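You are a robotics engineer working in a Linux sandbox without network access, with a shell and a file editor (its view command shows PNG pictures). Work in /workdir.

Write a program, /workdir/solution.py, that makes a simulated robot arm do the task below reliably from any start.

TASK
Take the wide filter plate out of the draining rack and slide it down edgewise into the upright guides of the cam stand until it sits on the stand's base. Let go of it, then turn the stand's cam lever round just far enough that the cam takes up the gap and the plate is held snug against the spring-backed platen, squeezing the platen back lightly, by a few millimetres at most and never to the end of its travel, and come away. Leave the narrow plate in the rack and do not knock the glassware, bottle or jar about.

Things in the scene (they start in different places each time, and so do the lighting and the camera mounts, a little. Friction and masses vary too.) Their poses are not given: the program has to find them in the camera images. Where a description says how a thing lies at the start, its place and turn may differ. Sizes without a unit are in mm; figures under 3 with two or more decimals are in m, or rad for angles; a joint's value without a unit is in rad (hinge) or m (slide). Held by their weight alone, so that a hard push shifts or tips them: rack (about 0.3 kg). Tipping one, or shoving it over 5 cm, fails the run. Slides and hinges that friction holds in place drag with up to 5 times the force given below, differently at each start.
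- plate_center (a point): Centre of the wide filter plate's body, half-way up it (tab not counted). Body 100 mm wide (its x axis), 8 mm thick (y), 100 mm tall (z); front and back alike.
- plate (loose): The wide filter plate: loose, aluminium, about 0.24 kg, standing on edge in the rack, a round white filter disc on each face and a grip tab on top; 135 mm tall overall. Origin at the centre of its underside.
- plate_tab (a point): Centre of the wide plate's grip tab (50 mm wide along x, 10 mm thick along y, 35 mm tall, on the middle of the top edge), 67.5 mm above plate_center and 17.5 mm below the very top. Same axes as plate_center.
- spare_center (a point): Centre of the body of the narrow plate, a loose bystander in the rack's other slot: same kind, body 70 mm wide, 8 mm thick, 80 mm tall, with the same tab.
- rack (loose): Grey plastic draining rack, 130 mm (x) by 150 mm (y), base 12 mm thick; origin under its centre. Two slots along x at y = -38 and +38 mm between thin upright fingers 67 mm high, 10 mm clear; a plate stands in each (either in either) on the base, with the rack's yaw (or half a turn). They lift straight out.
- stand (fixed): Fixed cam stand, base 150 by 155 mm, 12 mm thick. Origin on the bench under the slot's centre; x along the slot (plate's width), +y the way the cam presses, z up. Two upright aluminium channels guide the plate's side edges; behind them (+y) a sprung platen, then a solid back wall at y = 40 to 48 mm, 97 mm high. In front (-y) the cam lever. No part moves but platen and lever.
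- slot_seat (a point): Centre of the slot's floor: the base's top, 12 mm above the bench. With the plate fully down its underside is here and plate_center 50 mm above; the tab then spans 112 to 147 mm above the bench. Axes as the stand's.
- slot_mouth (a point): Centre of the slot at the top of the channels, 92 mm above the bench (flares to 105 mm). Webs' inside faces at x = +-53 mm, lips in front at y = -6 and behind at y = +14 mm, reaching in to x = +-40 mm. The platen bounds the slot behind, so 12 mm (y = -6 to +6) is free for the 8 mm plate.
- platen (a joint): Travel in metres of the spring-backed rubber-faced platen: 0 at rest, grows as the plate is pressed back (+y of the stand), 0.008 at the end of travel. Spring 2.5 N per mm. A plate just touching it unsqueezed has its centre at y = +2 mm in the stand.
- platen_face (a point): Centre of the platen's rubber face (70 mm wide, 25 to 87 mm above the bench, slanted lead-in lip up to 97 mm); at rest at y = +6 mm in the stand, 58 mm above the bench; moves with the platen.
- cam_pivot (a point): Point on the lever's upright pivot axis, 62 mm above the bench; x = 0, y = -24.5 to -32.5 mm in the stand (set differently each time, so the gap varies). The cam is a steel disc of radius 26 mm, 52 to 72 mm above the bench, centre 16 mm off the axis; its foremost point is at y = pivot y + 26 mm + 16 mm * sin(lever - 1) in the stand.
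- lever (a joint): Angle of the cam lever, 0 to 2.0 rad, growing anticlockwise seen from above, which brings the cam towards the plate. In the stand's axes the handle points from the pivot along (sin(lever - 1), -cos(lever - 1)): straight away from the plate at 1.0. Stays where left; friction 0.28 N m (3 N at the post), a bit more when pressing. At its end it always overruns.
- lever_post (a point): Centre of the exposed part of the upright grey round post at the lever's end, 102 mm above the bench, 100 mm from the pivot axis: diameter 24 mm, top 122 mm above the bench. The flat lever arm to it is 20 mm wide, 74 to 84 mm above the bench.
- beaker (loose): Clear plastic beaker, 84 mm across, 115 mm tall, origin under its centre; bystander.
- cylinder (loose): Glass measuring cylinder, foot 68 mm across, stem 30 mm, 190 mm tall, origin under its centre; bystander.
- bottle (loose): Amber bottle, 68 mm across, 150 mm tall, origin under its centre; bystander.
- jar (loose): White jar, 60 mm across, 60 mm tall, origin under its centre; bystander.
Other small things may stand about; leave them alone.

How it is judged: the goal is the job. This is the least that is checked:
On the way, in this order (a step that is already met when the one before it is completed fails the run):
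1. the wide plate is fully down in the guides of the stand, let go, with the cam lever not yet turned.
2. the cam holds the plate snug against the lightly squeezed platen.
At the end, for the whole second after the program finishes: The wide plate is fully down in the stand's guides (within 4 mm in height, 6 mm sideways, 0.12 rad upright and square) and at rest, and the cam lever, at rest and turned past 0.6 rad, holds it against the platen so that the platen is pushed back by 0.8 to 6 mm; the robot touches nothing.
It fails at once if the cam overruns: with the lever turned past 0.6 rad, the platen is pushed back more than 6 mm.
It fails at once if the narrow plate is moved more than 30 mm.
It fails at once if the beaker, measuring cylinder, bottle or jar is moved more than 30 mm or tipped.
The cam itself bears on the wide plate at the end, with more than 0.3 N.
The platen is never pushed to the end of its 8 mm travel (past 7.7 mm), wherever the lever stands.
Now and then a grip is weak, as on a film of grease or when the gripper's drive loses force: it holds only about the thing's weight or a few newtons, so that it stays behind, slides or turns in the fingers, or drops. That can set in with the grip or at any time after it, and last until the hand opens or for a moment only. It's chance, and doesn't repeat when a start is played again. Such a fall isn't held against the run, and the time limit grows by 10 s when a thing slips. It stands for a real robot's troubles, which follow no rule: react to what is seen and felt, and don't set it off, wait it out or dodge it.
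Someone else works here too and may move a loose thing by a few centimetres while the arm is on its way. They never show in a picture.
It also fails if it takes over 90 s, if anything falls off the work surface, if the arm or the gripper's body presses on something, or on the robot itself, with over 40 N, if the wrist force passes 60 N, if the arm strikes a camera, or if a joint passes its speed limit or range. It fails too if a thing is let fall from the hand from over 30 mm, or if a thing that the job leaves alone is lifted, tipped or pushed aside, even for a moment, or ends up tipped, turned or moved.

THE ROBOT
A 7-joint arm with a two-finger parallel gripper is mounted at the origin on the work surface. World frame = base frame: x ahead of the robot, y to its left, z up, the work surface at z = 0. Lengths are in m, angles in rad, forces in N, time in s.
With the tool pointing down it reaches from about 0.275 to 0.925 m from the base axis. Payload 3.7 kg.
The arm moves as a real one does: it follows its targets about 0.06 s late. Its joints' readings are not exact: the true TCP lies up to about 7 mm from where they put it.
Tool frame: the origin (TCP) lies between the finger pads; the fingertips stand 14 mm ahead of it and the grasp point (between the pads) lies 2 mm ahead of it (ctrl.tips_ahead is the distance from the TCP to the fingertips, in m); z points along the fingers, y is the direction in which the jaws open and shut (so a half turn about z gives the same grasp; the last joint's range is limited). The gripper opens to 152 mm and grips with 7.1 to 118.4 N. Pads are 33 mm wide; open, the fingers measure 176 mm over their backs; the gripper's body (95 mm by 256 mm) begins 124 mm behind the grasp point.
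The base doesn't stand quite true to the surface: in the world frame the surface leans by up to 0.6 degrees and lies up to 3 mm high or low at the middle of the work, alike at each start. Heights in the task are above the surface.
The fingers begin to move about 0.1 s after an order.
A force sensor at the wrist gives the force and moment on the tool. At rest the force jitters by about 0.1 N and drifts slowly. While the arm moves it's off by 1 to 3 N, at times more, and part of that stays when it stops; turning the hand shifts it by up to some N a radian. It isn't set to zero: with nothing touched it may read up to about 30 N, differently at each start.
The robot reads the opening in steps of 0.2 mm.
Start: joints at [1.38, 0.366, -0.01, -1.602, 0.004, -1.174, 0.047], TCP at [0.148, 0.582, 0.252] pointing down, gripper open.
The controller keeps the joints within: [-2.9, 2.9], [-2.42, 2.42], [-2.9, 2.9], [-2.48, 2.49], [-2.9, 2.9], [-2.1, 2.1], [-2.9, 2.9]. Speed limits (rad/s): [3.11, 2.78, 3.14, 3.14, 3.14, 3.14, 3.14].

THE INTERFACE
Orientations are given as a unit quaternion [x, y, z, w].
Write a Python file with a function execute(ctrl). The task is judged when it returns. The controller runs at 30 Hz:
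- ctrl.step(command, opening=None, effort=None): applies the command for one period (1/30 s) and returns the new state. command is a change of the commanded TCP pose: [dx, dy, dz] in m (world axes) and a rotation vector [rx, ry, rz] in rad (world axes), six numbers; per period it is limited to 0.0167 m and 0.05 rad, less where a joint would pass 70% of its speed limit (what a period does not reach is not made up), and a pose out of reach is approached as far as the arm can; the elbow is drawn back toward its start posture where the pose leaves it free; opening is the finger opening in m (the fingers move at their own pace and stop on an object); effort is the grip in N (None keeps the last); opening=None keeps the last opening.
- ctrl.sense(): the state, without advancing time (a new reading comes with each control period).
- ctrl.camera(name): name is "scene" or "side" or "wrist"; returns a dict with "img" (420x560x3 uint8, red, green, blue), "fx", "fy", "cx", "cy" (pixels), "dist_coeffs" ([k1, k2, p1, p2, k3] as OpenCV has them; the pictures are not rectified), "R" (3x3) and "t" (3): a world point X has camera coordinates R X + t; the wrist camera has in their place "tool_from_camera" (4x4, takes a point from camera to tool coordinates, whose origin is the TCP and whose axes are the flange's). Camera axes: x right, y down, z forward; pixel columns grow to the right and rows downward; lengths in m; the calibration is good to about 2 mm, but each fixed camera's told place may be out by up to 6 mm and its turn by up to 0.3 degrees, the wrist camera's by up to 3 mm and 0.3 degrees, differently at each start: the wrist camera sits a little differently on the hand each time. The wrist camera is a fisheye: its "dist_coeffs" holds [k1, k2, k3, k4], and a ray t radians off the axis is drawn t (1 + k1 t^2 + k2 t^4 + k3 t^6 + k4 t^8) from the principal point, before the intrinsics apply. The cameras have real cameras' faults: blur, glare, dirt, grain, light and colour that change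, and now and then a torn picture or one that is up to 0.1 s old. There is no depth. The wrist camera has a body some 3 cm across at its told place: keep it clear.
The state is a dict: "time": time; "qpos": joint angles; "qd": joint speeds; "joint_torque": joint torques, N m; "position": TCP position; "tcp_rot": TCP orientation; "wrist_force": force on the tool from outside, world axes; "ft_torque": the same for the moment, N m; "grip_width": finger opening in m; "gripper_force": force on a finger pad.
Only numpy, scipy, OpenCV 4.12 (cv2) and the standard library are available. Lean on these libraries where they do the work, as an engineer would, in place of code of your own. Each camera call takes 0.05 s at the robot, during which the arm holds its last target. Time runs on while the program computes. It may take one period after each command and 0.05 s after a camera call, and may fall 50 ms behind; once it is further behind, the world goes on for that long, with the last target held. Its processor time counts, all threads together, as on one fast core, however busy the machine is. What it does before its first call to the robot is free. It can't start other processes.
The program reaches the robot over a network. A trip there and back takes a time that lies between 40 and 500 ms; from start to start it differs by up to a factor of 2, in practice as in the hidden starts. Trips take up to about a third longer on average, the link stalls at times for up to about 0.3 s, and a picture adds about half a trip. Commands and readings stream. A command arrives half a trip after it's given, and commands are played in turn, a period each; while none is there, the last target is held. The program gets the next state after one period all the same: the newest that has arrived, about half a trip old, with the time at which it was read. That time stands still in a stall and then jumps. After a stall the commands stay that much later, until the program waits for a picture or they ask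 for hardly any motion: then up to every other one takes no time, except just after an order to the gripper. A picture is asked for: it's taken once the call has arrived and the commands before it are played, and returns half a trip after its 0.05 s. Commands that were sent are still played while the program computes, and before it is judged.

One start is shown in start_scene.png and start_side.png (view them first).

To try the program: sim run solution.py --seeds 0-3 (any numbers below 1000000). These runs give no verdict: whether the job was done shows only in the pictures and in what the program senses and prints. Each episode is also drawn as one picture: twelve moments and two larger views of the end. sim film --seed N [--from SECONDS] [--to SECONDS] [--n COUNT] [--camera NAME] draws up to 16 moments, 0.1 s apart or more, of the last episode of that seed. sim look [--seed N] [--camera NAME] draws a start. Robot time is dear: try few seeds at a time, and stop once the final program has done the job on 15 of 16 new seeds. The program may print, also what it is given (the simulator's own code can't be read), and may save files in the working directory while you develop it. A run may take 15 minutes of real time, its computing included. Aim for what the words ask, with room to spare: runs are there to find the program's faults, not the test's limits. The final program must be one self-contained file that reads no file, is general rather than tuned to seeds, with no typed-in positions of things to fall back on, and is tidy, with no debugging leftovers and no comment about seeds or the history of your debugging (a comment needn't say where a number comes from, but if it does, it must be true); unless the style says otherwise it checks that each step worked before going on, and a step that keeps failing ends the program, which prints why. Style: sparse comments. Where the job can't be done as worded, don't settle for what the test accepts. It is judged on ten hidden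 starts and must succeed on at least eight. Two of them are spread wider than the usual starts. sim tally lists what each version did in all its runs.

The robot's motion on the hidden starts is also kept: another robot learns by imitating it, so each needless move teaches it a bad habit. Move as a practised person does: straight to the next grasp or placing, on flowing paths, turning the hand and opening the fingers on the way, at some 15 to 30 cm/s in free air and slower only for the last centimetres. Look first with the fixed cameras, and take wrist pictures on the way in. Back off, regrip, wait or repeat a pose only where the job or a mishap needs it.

View /workdir/start_scene.png

View /workdir/start_side.png

```bash
cd /workdir; ls -la; sim --help; sim run --help; sim look --help; sim film --help; python3 -V; nproc; python3 -c "import matplotlib"
```

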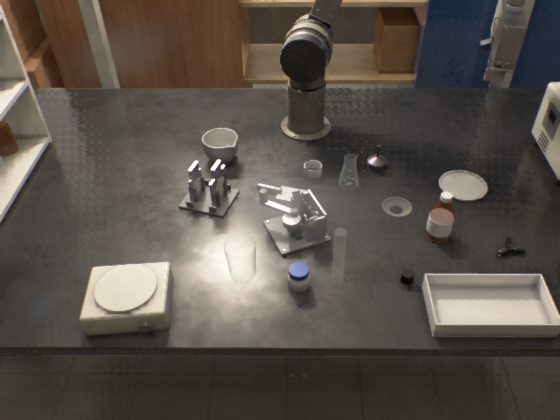

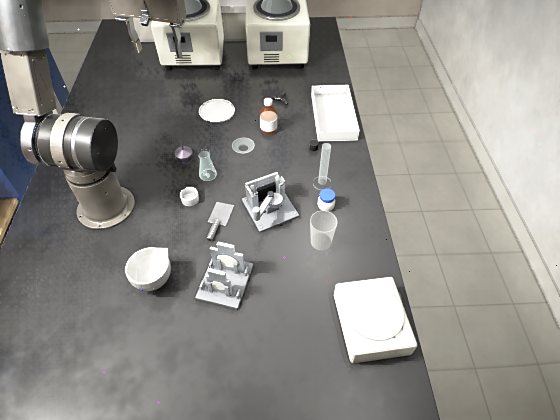

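```text
total 568
drwxr-xr-x  3 agent agent   4096 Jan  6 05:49 .
drwxr-xr-x 23 root  root    4096 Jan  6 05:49 ..
drwxr-xr-x  2 agent agent   4096 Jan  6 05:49 pics
-rw-r--r--  1 agent agent 293278 Jan  1  1970 start_scene.png
-rw-r--r--  1 agent agent 271329 Jan  1  1970 start_side.png
usage: sim [-h] {run,look,film,tally} ...

positional arguments:
  {run,look,film,tally}

options:
  -h, --help            show this help message and exit
usage: sim run [-h] [--seeds SEEDS] [--film] program

positional arguments:
  program

options:
  -h, --help     show this help message and exit
  --seeds SEEDS
  --film
usage: sim look [-h] [--seed SEED] [--camera CAMERA]

options:
  -h, --help       show this help message and exit
  --seed SEED
  --camera CAMERA
usage: sim film [-h] [--seed SEED] [--from START] [--to STOP] [--n N]
                [--camera CAMERA]

options:
  -h, --help       show this help message and exit
  --seed SEED
  --from START
  --to STOP
  --n N
  --camera CAMERA
Python 3.13.15
4
Traceback (most recent call last):
  File "<string>", line 1, in <module>
    import matplotlib
ModuleNotFoundError: No module named 'matplotlib'
```

```bash
cd /workdir; time sim look --seed 1; sim look --seed 1 --camera wrist; sim look --seed 1 --camera side; ls -la pics; python3 -c "
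import cv2
a=cv2.imread('start_scene.png')[140:300,160:380];b=cv2.imread('start_side.png')[160:320,160:380]
import numpy as np
cv2.imwrite('pics/z.png',cv2.resize(np.vstack([a,b]),None,fx=4,fy=4,interpolation=cv2.INTER_CUBIC))"; pip list 2>/dev/null; which gcc g++
```

View /workdir/pics/z.png

```text
picture: /workdir/pics/look_1.png
picture: /workdir/pics/look_2.png
picture: /workdir/pics/look_3.png
total 836
drwxr-xr-x 2 agent agent   4096 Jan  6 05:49 .
drwxr-xr-x 3 agent agent   4096 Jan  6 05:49 ..
-rw-r--r-- 1 agent agent 282235 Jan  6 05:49 look_1.png
-rw-r--r-- 1 agent agent 267146 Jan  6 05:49 look_2.png
-rw-r--r-- 1 agent agent 293135 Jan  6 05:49 look_3.png

real	0m4.583s
user	0m0.039s
sys	0m0.009s
which: no gcc in (/usr/local/sbin:/usr/local/bin:/usr/sbin:/usr/bin:/sbin:/bin)
which: no g++ in (/usr/local/sbin:/usr/local/bin:/usr/sbin:/usr/bin:/sbin:/bin)
```

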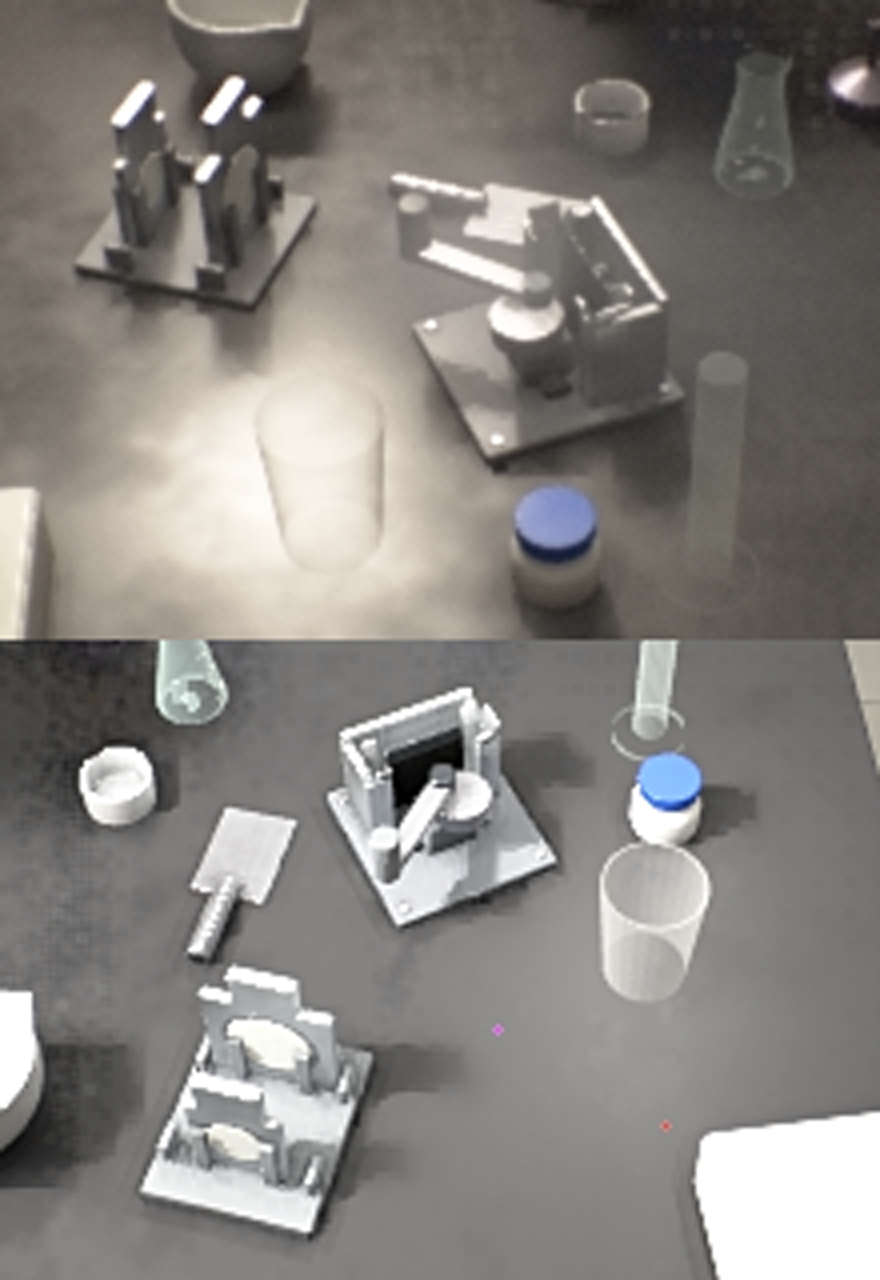

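```bash
cd /workdir; python3 -c "
import cv2,numpy as np
i=[cv2.imread(f'pics/look_{k}.png') for k in (1,2,3)]
print([a.shape for a in i])
cv2.imwrite('pics/z.png',np.hstack(i))"
```

View /workdir/pics/z.png

```text
[(420, 560, 3), (420, 560, 3), (420, 560, 3)]
```

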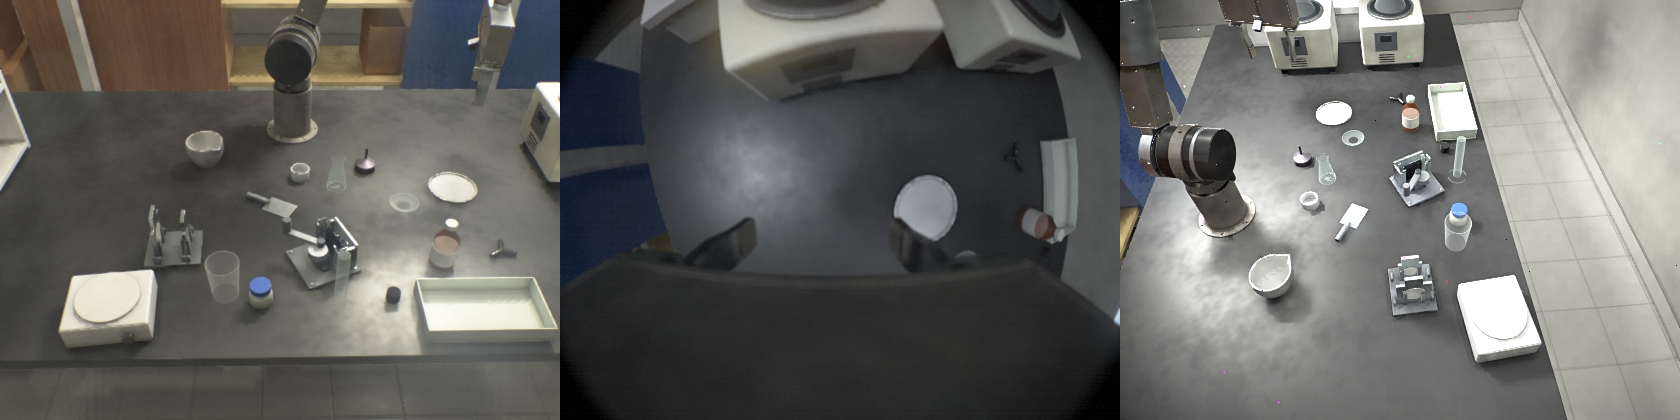

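```bash
cd /workdir; mkdir -p data; cat > cap.py <<'E'
import pickle, numpy as np, os
def execute(ctrl):
    s=ctrl.sense()
    d={'state':s}
    for n in ('scene','side','wrist'):
        d[n]=ctrl.camera(n); print(n, ctrl.sense()['time'])
    k=0
    while os.path.exists(f'data/start_{k}.pkl'): k+=1
    pickle.dump(d,open(f'data/start_{k}.pkl','wb'))
    if k<2:
        np.set_printoptions(precision=4,suppress=True)
        print(s, [a for a in dir(ctrl) if a[0]!='_'], ctrl.tips_ahead)
        for n in ('scene','side','wrist'): print(n,{a:b for a,b in d[n].items() if a!='img'})
    print('saved',k)
E
time sim run cap.py --seeds 0-1; ls data pics
```

```text
seed 0: ran (2.24 s)
  peaks (forces smoothed over 0.04 s; joint_speed as a share of its limit): {'wrist_N': 0.04, 'joint_speed': 0.0}
  printed:
    scene 0.2167
    side 0.525
    wrist 0.8583
    {'time': 0.0, 'qpos': array([ 1.3798,  0.3669, -0.01  , -1.6026,  0.004 , -1.1737,  0.0468]), 'qd': array([-0.0033, -0.0014, -0.0028, -0.0004,  0.0015,  0.0057,  0.0005]), 'joint_torque': array([ -0.1153, -67.1136,  -2.533 ,  21.0978,  -1.1612,  -0.0814,
             0.0199]), 'position': array([0.1475, 0.5811, 0.2518]), 'tcp_rot': array([ 0.7894,  0.6139, -0.0006,  0.0004]), 'wrist_force': array([ 2.2626,  4.2714, -7.1496]), 'ft_torque': array([ 0.112 , -0.1383, -0.0487]), 'gripper_force': 0.0, 'grip_width': 0.152564} ['PlanningError', 'camera', 'sense', 'step', 'tips_ahead'] 0.014
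    scene {'fx': 529.4333333333334, 'fy': 529.4333333333334, 'cx': 294.20000000000005, 'cy': 221.98333333333332, 'dist_coeffs': array([-0.0024,  0.    ,  0.    ,  0.    ,  0.    ]), 'R': array([[-0.0085,  0.9999,  0.0112],
           [ 0.6888,  0.014 , -0.7248],
           [-0.7249,  0.0016, -0.6888]]), 't': array([ 0.0137, -0.338 ,  1.9384])}
    side {'fx': 418.5125, 'fy': 418.5125, 'cx': 283.0, 'cy': 186.04999999999998, 'dist_coeffs': array([ 0.16, -0.22,  0.  ,  0.  ,  0.  ]), 'R': array([[ 0.9988, -0.0495,  0.0028],
           [-0.0357, -0.7563, -0.6532],
           [ 0.0345,  0.6523, -0.7571]]), 't': array([-0.6089,  0.0693,  1.4656])}
    wrist {'fx': 232.00187499999998, 'fy': 232.29062500000003, 'cx': 276.4025, 'cy': 208.84375, 'dist_coeffs': array([-0.0184, -0.0012, -0.0013,  0.    ]), 'tool_from_camera': array([[-0.0005, -0.9753, -0.2208,  0.0805],
           [ 1.    , -0.0005, -0.0001,  0.0161],
           [-0.    , -0.2208,  0.9753, -0.2286],
           [ 0.    ,  0.    ,  0.    ,  1.    ]])}
    saved 1
seed 1: ran (2.22 s)
  peaks (forces smoothed over 0.04 s; joint_speed as a share of its limit): {'wrist_N': 0.04, 'joint_speed': 0.0}
  printed:
    scene 0.2167
    side 0.525
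    wrist 0.8333
    {'time': 0.0, 'qpos': array([ 1.3798,  0.3669, -0.01  , -1.6026,  0.004 , -1.1737,  0.0468]), 'qd': array([-0.0028, -0.0002,  0.0036,  0.0025,  0.0019,  0.0032,  0.0015]), 'joint_torque': array([ -0.1124, -67.0921,  -2.5227,  21.1234,  -1.1421,  -0.0731,
             0.0195]), 'position': array([0.1475, 0.5811, 0.2517]), 'tcp_rot': array([ 0.7893,  0.614 , -0.0006,  0.0004]), 'wrist_force': array([ 0.6147, -4.1272, -1.8451]), 'ft_torque': array([-0.0453,  0.006 , -0.0419]), 'gripper_force': 0.0, 'grip_width': 0.152564} ['PlanningError', 'camera', 'sense', 'step', 'tips_ahead'] 0.014
    scene {'fx': 529.4333333333334, 'fy': 529.4333333333334, 'cx': 294.20000000000005, 'cy': 221.98333333333332, 'dist_coeffs': array([-0.0024,  0.    ,  0.    ,  0.    ,  0.    ]), 'R': array([[ 0.0182,  0.9998,  0.0127],
           [ 0.6777, -0.003 , -0.7353],
           [-0.7351,  0.022 , -0.6776]]), 't': array([-0.0099, -0.3388,  1.9195])}
    side {'fx': 418.5125, 'fy': 418.5125, 'cx': 283.0, 'cy': 186.04999999999998, 'dist_coeffs': array([ 0.16, -0.22,  0.  ,  0.  ,  0.  ]), 'R': array([[ 0.9968, -0.077 , -0.0209],
           [-0.0723, -0.7602, -0.6457],
           [ 0.0338,  0.6451, -0.7633]]), 't': array([-0.6042,  0.0976,  1.4683])}
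    wrist {'fx': 232.00187499999998, 'fy': 232.29062500000003, 'cx': 276.4025, 'cy': 208.84375, 'dist_coeffs': array([-0.0184, -0.0012, -0.0013,  0.    ]), 'tool_from_camera': array([[-0.0005, -0.9753, -0.2208,  0.0805],
           [ 1.    , -0.0005, -0.0001,  0.0161],
           [-0.    , -0.2208,  0.9753, -0.2286],
           [ 0.    ,  0.    ,  0.    ,  1.    ]])}
    saved 0
2 run
data:
start_0.pkl
start_1.pkl

pics:
look_1.png
look_2.png
look_3.png
z.png

real	0m7.296s
user	0m0.041s
sys	0m0.004s
```

```bash
cd /workdir; mv data/start_1.pkl data/s_a.pkl; mv data/start_0.pkl data/s_b.pkl; cat > cap.py <<'E'
import pickle
def execute(ctrl):
    d={'state':ctrl.sense()}
    for n in ('scene','side','wrist'):
        d[n]=ctrl.camera(n)
    k='%05d'%(abs(d['scene']['t'][0])*1e7%1e5)
    pickle.dump(d,open(f'data/s_{k}.pkl','wb'))
    print('saved',k,ctrl.sense()['time'])
E
sim run cap.py --seeds 2-11 | grep -E "seed|saved" | paste - -; python3 -c "
import cv2,numpy as np,glob,pickle
f=sorted(glob.glob('data/s_*'));D=[pickle.load(open(x,'rb')) for x in f];print(f)
a=[d['scene']['img'][110:350,100:480,::-1] for d in D]
cv2.imwrite('pics/z.png',cv2.resize(np.vstack([np.hstack(a[i:i+3]) for i in range(0,12,3)]),None,fx=1.5,fy=1.5))
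a=[d['side']['img'][90:350,120:420,::-1] for d in D]
cv2.imwrite('pics/z2.png',cv2.resize(np.vstack([np.hstack(a[i:i+4]) for i in range(0,12,4)]),None,fx=1.5,fy=1.5))"
```

View /workdir/pics/z.png

View /workdir/pics/z2.png

```text
seed 2: ran (2.34 s)	    saved 93866 0.9167
seed 3: ran (2.28 s)	    saved 94717 0.9
seed 4: ran (2.61 s)	    saved 33405 1.1917
seed 5: ran (2.53 s)	    saved 06462 1.1417
seed 6: ran (2.19 s)	    saved 07390 0.8083
seed 7: ran (2.54 s)	    saved 58790 1.1167
seed 8: ran (2.38 s)	    saved 16074 0.9833
seed 9: ran (2.49 s)	    saved 57951 1.0667
seed 10: ran (2.1 s)	    saved 44575 0.7083
seed 11: ran (2.38 s)	    saved 87095 0.9833
['data/s_06462.pkl', 'data/s_07390.pkl', 'data/s_16074.pkl', 'data/s_33405.pkl', 'data/s_44575.pkl', 'data/s_57951.pkl', 'data/s_58790.pkl', 'data/s_87095.pkl', 'data/s_93866.pkl', 'data/s_94717.pkl', 'data/s_a.pkl', 'data/s_b.pkl']
```

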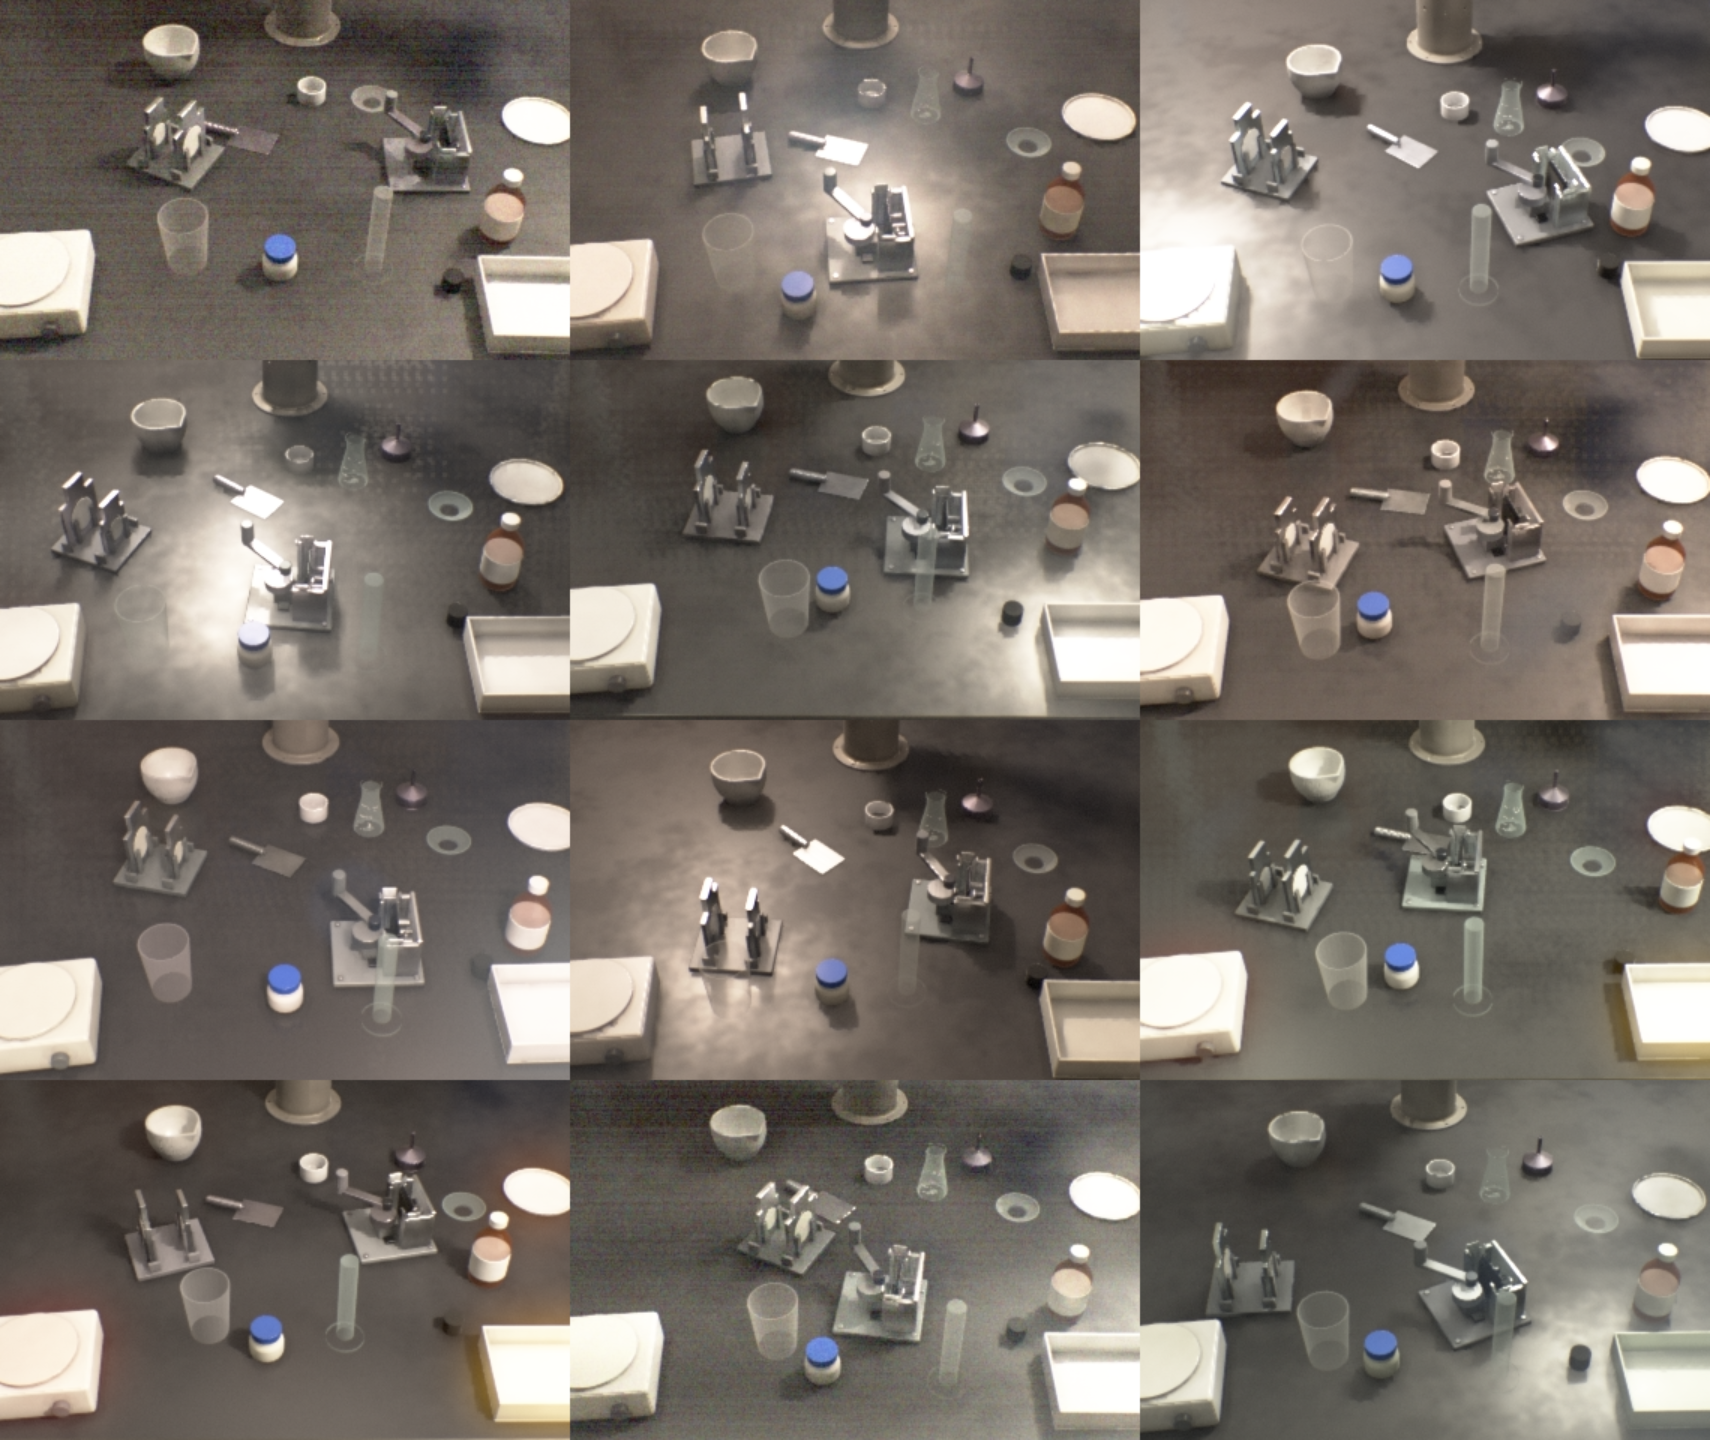

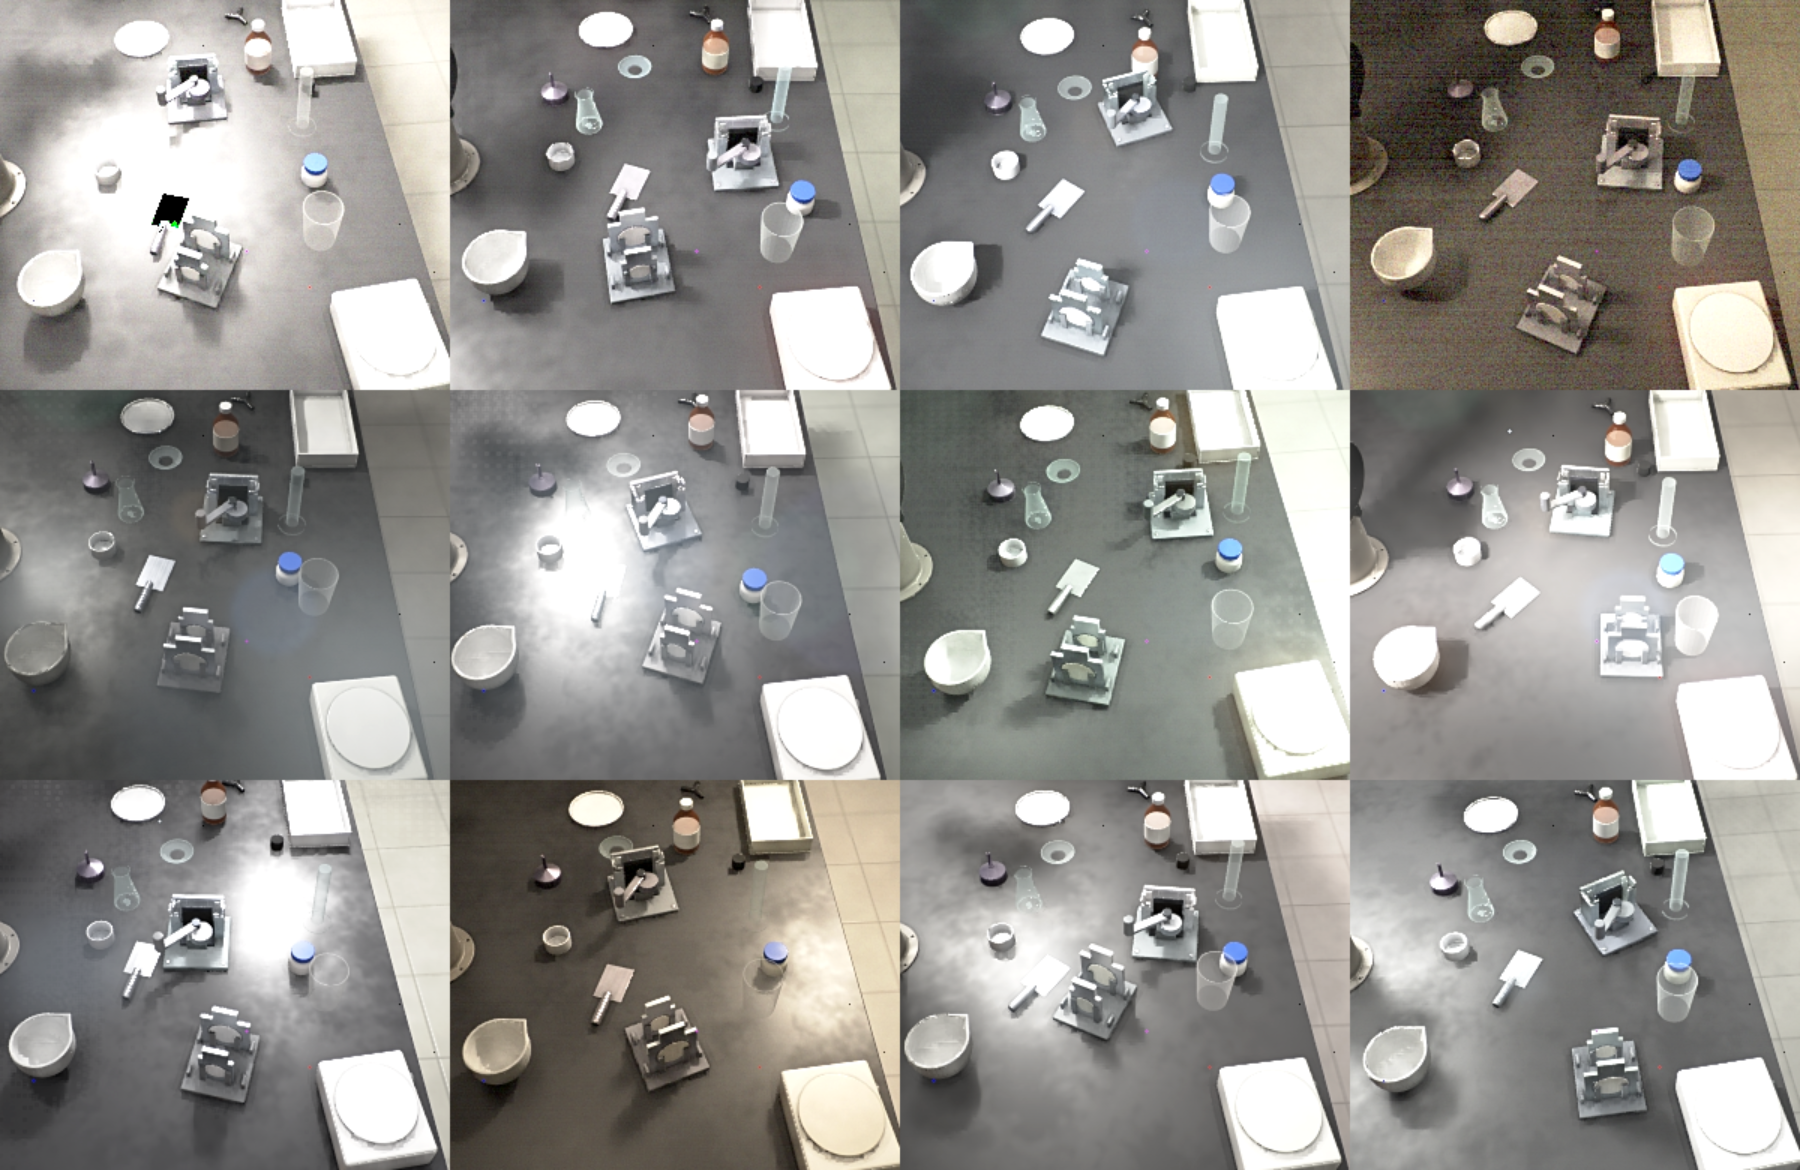

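```bash
cd /workdir; python3 -c "
import pickle,numpy as np
d=pickle.load(open('data/s_a.pkl','rb'))
def bp(c,u,v,z):
    r=c['R'].T@np.array([(u-c['cx'])/c['fx'],(v-c['cy'])/c['fy'],1]);o=-c['R'].T@c['t'];return o+r*(z-o[2])/r[2]
for n in('scene','side'):print(-d[n]['R'].T@d[n]['t'])
import cv2;cv2.imwrite('pics/z.png',cv2.resize(d['scene']['img'][140:300,160:380,::-1],None,fx=4,fy=4,interpolation=cv2.INTER_CUBIC))
c=d['scene']
for u,v in[(209,198),(297,232),(264,222),(283,254),(330,238)]:print(bp(c,u,v,.012))
"
cat > survey.py <<'E'
import pickle, numpy as np
from scipy.spatial.transform import Rotation as Rot
def down(y,tilt=0): return Rot.from_euler('z',y)*Rot.from_euler('y',tilt)*Rot.from_euler('x',np.pi)
def execute(ctrl):
    s=ctrl.sense(); P=s['position'].copy(); R=Rot.from_quat(s['tcp_rot']); out=[]; log=[]
    out.append(({n:ctrl.camera(n) for n in('scene','side','wrist')},ctrl.sense()))
    def go(p,r,op=None,fixed=False):
        nonlocal P,R
        p=np.array(p);dr=(r*R.inv()).as_rotvec()
        n=int(max(np.linalg.norm(p-P)/.22,np.linalg.norm(dr)/.8,.4)*30)
        u=np.linspace(0,1,n+1);u=u*u*(3-2*u)
        for d in np.diff(u): log.append(ctrl.step(np.r_[(p-P)*d,dr*d],op))
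        P,R=p,r
        for _ in range(8): log.append(ctrl.step(np.zeros(6)))
        c={'wrist':ctrl.camera('wrist')}
        if fixed: c.update({n:ctrl.camera(n) for n in('scene','side')})
        s=ctrl.step(np.zeros(6)); out.append((c,s))
        print(s['time'],np.round(s['position']-P,4),np.round((Rot.from_quat(s['tcp_rot'])*R.inv()).as_rotvec(),4),np.round(s['qpos'],2),np.round(s['wrist_force'],1))
    S=np.array([.58,.01,0]);K=np.array([.46,-.27,0])
    go(S+[0,0,.3],down(.5))
    go(S+[-.07,-.04,.21],down(.5),.10,True)
    go(S+[-.03,-.11,.17],down(1.6),.06)
    go(S+[-.03,-.20,.17],down(1.6),.03)
    go(S+[-.16,-.08,.21],down(.5),.01)
    go(S+[-.0,.0,.17],down(.5),.0,True)
    go(S+[-.0,.02,.17],down(-1.0),.06)
    go(S+[-.02,.06,.2],down(1.9),.06)
    go(K+[-.0,.1,.2],down(-.2),.06)
    go(K+[-.0,0,.18],down(-.2),.06,True)
    go(K+[-.1,0,.18],down(-.2),.06)
    go(K+[0,0.04,.18],down(-1.7),.06)
    go(K+[0,-0.04,.18],down(-1.7),.06)
    pickle.dump((out,log),open('data/survey0.pkl','wb'))
E
sim run survey.py --seeds 0
```

```text
[ 1.63806984 -0.01207878  1.0901384 ]
[ 0.56006416 -0.93386373  1.15662667]
[ 0.40106113 -0.27419764  0.012     ]
[ 0.5454655  -0.00107971  0.012     ]
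[ 0.50536288 -0.09873835  0.012     ]
[ 0.63324232 -0.03957713  0.012     ]
[0.56808074 0.09368328 0.012     ]
seed 0: ran (32.28 s)
  peaks (forces smoothed over 0.04 s; joint_speed as a share of its limit): {'wrist_N': 6.35, 'joint_speed': 0.44}
  printed:
    4.7417 [ 0.0018  0.0016 -0.0012] [0.0008 0.0009 0.0015] [ 0.27  0.36 -0.27 -1.52  0.1  -1.27 -0.52] [ 4.9  2.4 -7.1]
    6.5417 [0.0002 0.0002 0.0008] [ 0.0006 -0.0015 -0.0003] [ 0.2   0.31 -0.26 -1.82  0.09 -1.02 -0.59] [ 5.2  2.5 -7.2]
    8.55 [0.     0.0004 0.0006] [0.0017 0.0002 0.0011] [-0.12  0.37 -0.01 -1.81  0.01 -0.96 -1.73] [ 1.1  5.  -7.3]
    9.6333 [ 0.0008  0.0009 -0.0003] [0.0007 0.0009 0.0018] [-0.26  0.41 -0.03 -1.74  0.02 -0.98 -1.9 ] [ 1.2  4.3 -7.2]
    11.65 [0.0004 0.0002 0.0003] [ 0.0012 -0.0006 -0.0018] [ 0.1   0.15 -0.22 -2.01  0.04 -0.98 -0.63] [ 5.2  2.5 -6.9]
    13.6833 [0.0001 0.0005 0.0006] [ 0.0003 -0.001   0.0005] [ 0.13  0.42 -0.08 -1.74  0.04 -0.98 -0.47] [ 5.   2.4 -7.2]
    16.1667 [0.0022 0.0032 0.0005] [-0.0001 -0.0003  0.0026] [ 0.31  0.47 -0.28 -1.69  0.15 -1.    0.97] [ 3.9 -3.6 -7.2]
    20.5 [0.     0.0001 0.0031] [ 0.0003 -0.0041  0.0008] [ 0.03  0.31  0.19 -1.8  -0.07 -1.03 -1.65] [-0.1  4.1 -7.3]
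    23.8417 [-0.     0.001 -0.001] [ 0.0019  0.0015 -0.0022] [-0.06  0.29 -0.29 -1.87  0.1  -0.99 -0.19] [ 6.1 -0.5 -7. ]
    25.7833 [0.0013 0.0014 0.0008] [ 0.0011 -0.0027  0.0003] [-0.29  0.37 -0.24 -1.81  0.11 -0.97 -0.37] [ 5.9 -0.4 -7.1]
    26.9167 [ 0.0013 -0.0008  0.0029] [-0.0031 -0.0067  0.0002] [-0.35  0.24 -0.26 -1.99  0.08 -0.92 -0.46] [ 5.9 -0.2 -7.4]
    29.6417 [ 0.0004  0.0022 -0.0021] [0.0006 0.0042 0.0014] [-0.14  0.37 -0.33 -1.83  0.14 -0.96  1.16] [ 1.  -4.5 -7.6]
    30.7917 [0.004  0.0009 0.0032] [-0.003  -0.004   0.0051] [-0.34  0.41 -0.26 -1.75  0.12 -1.    1.05] [ 0.8 -4.3 -6.7]
seed 0 drawn, picture: /workdir/pics/film_13_0.png
1 run
```

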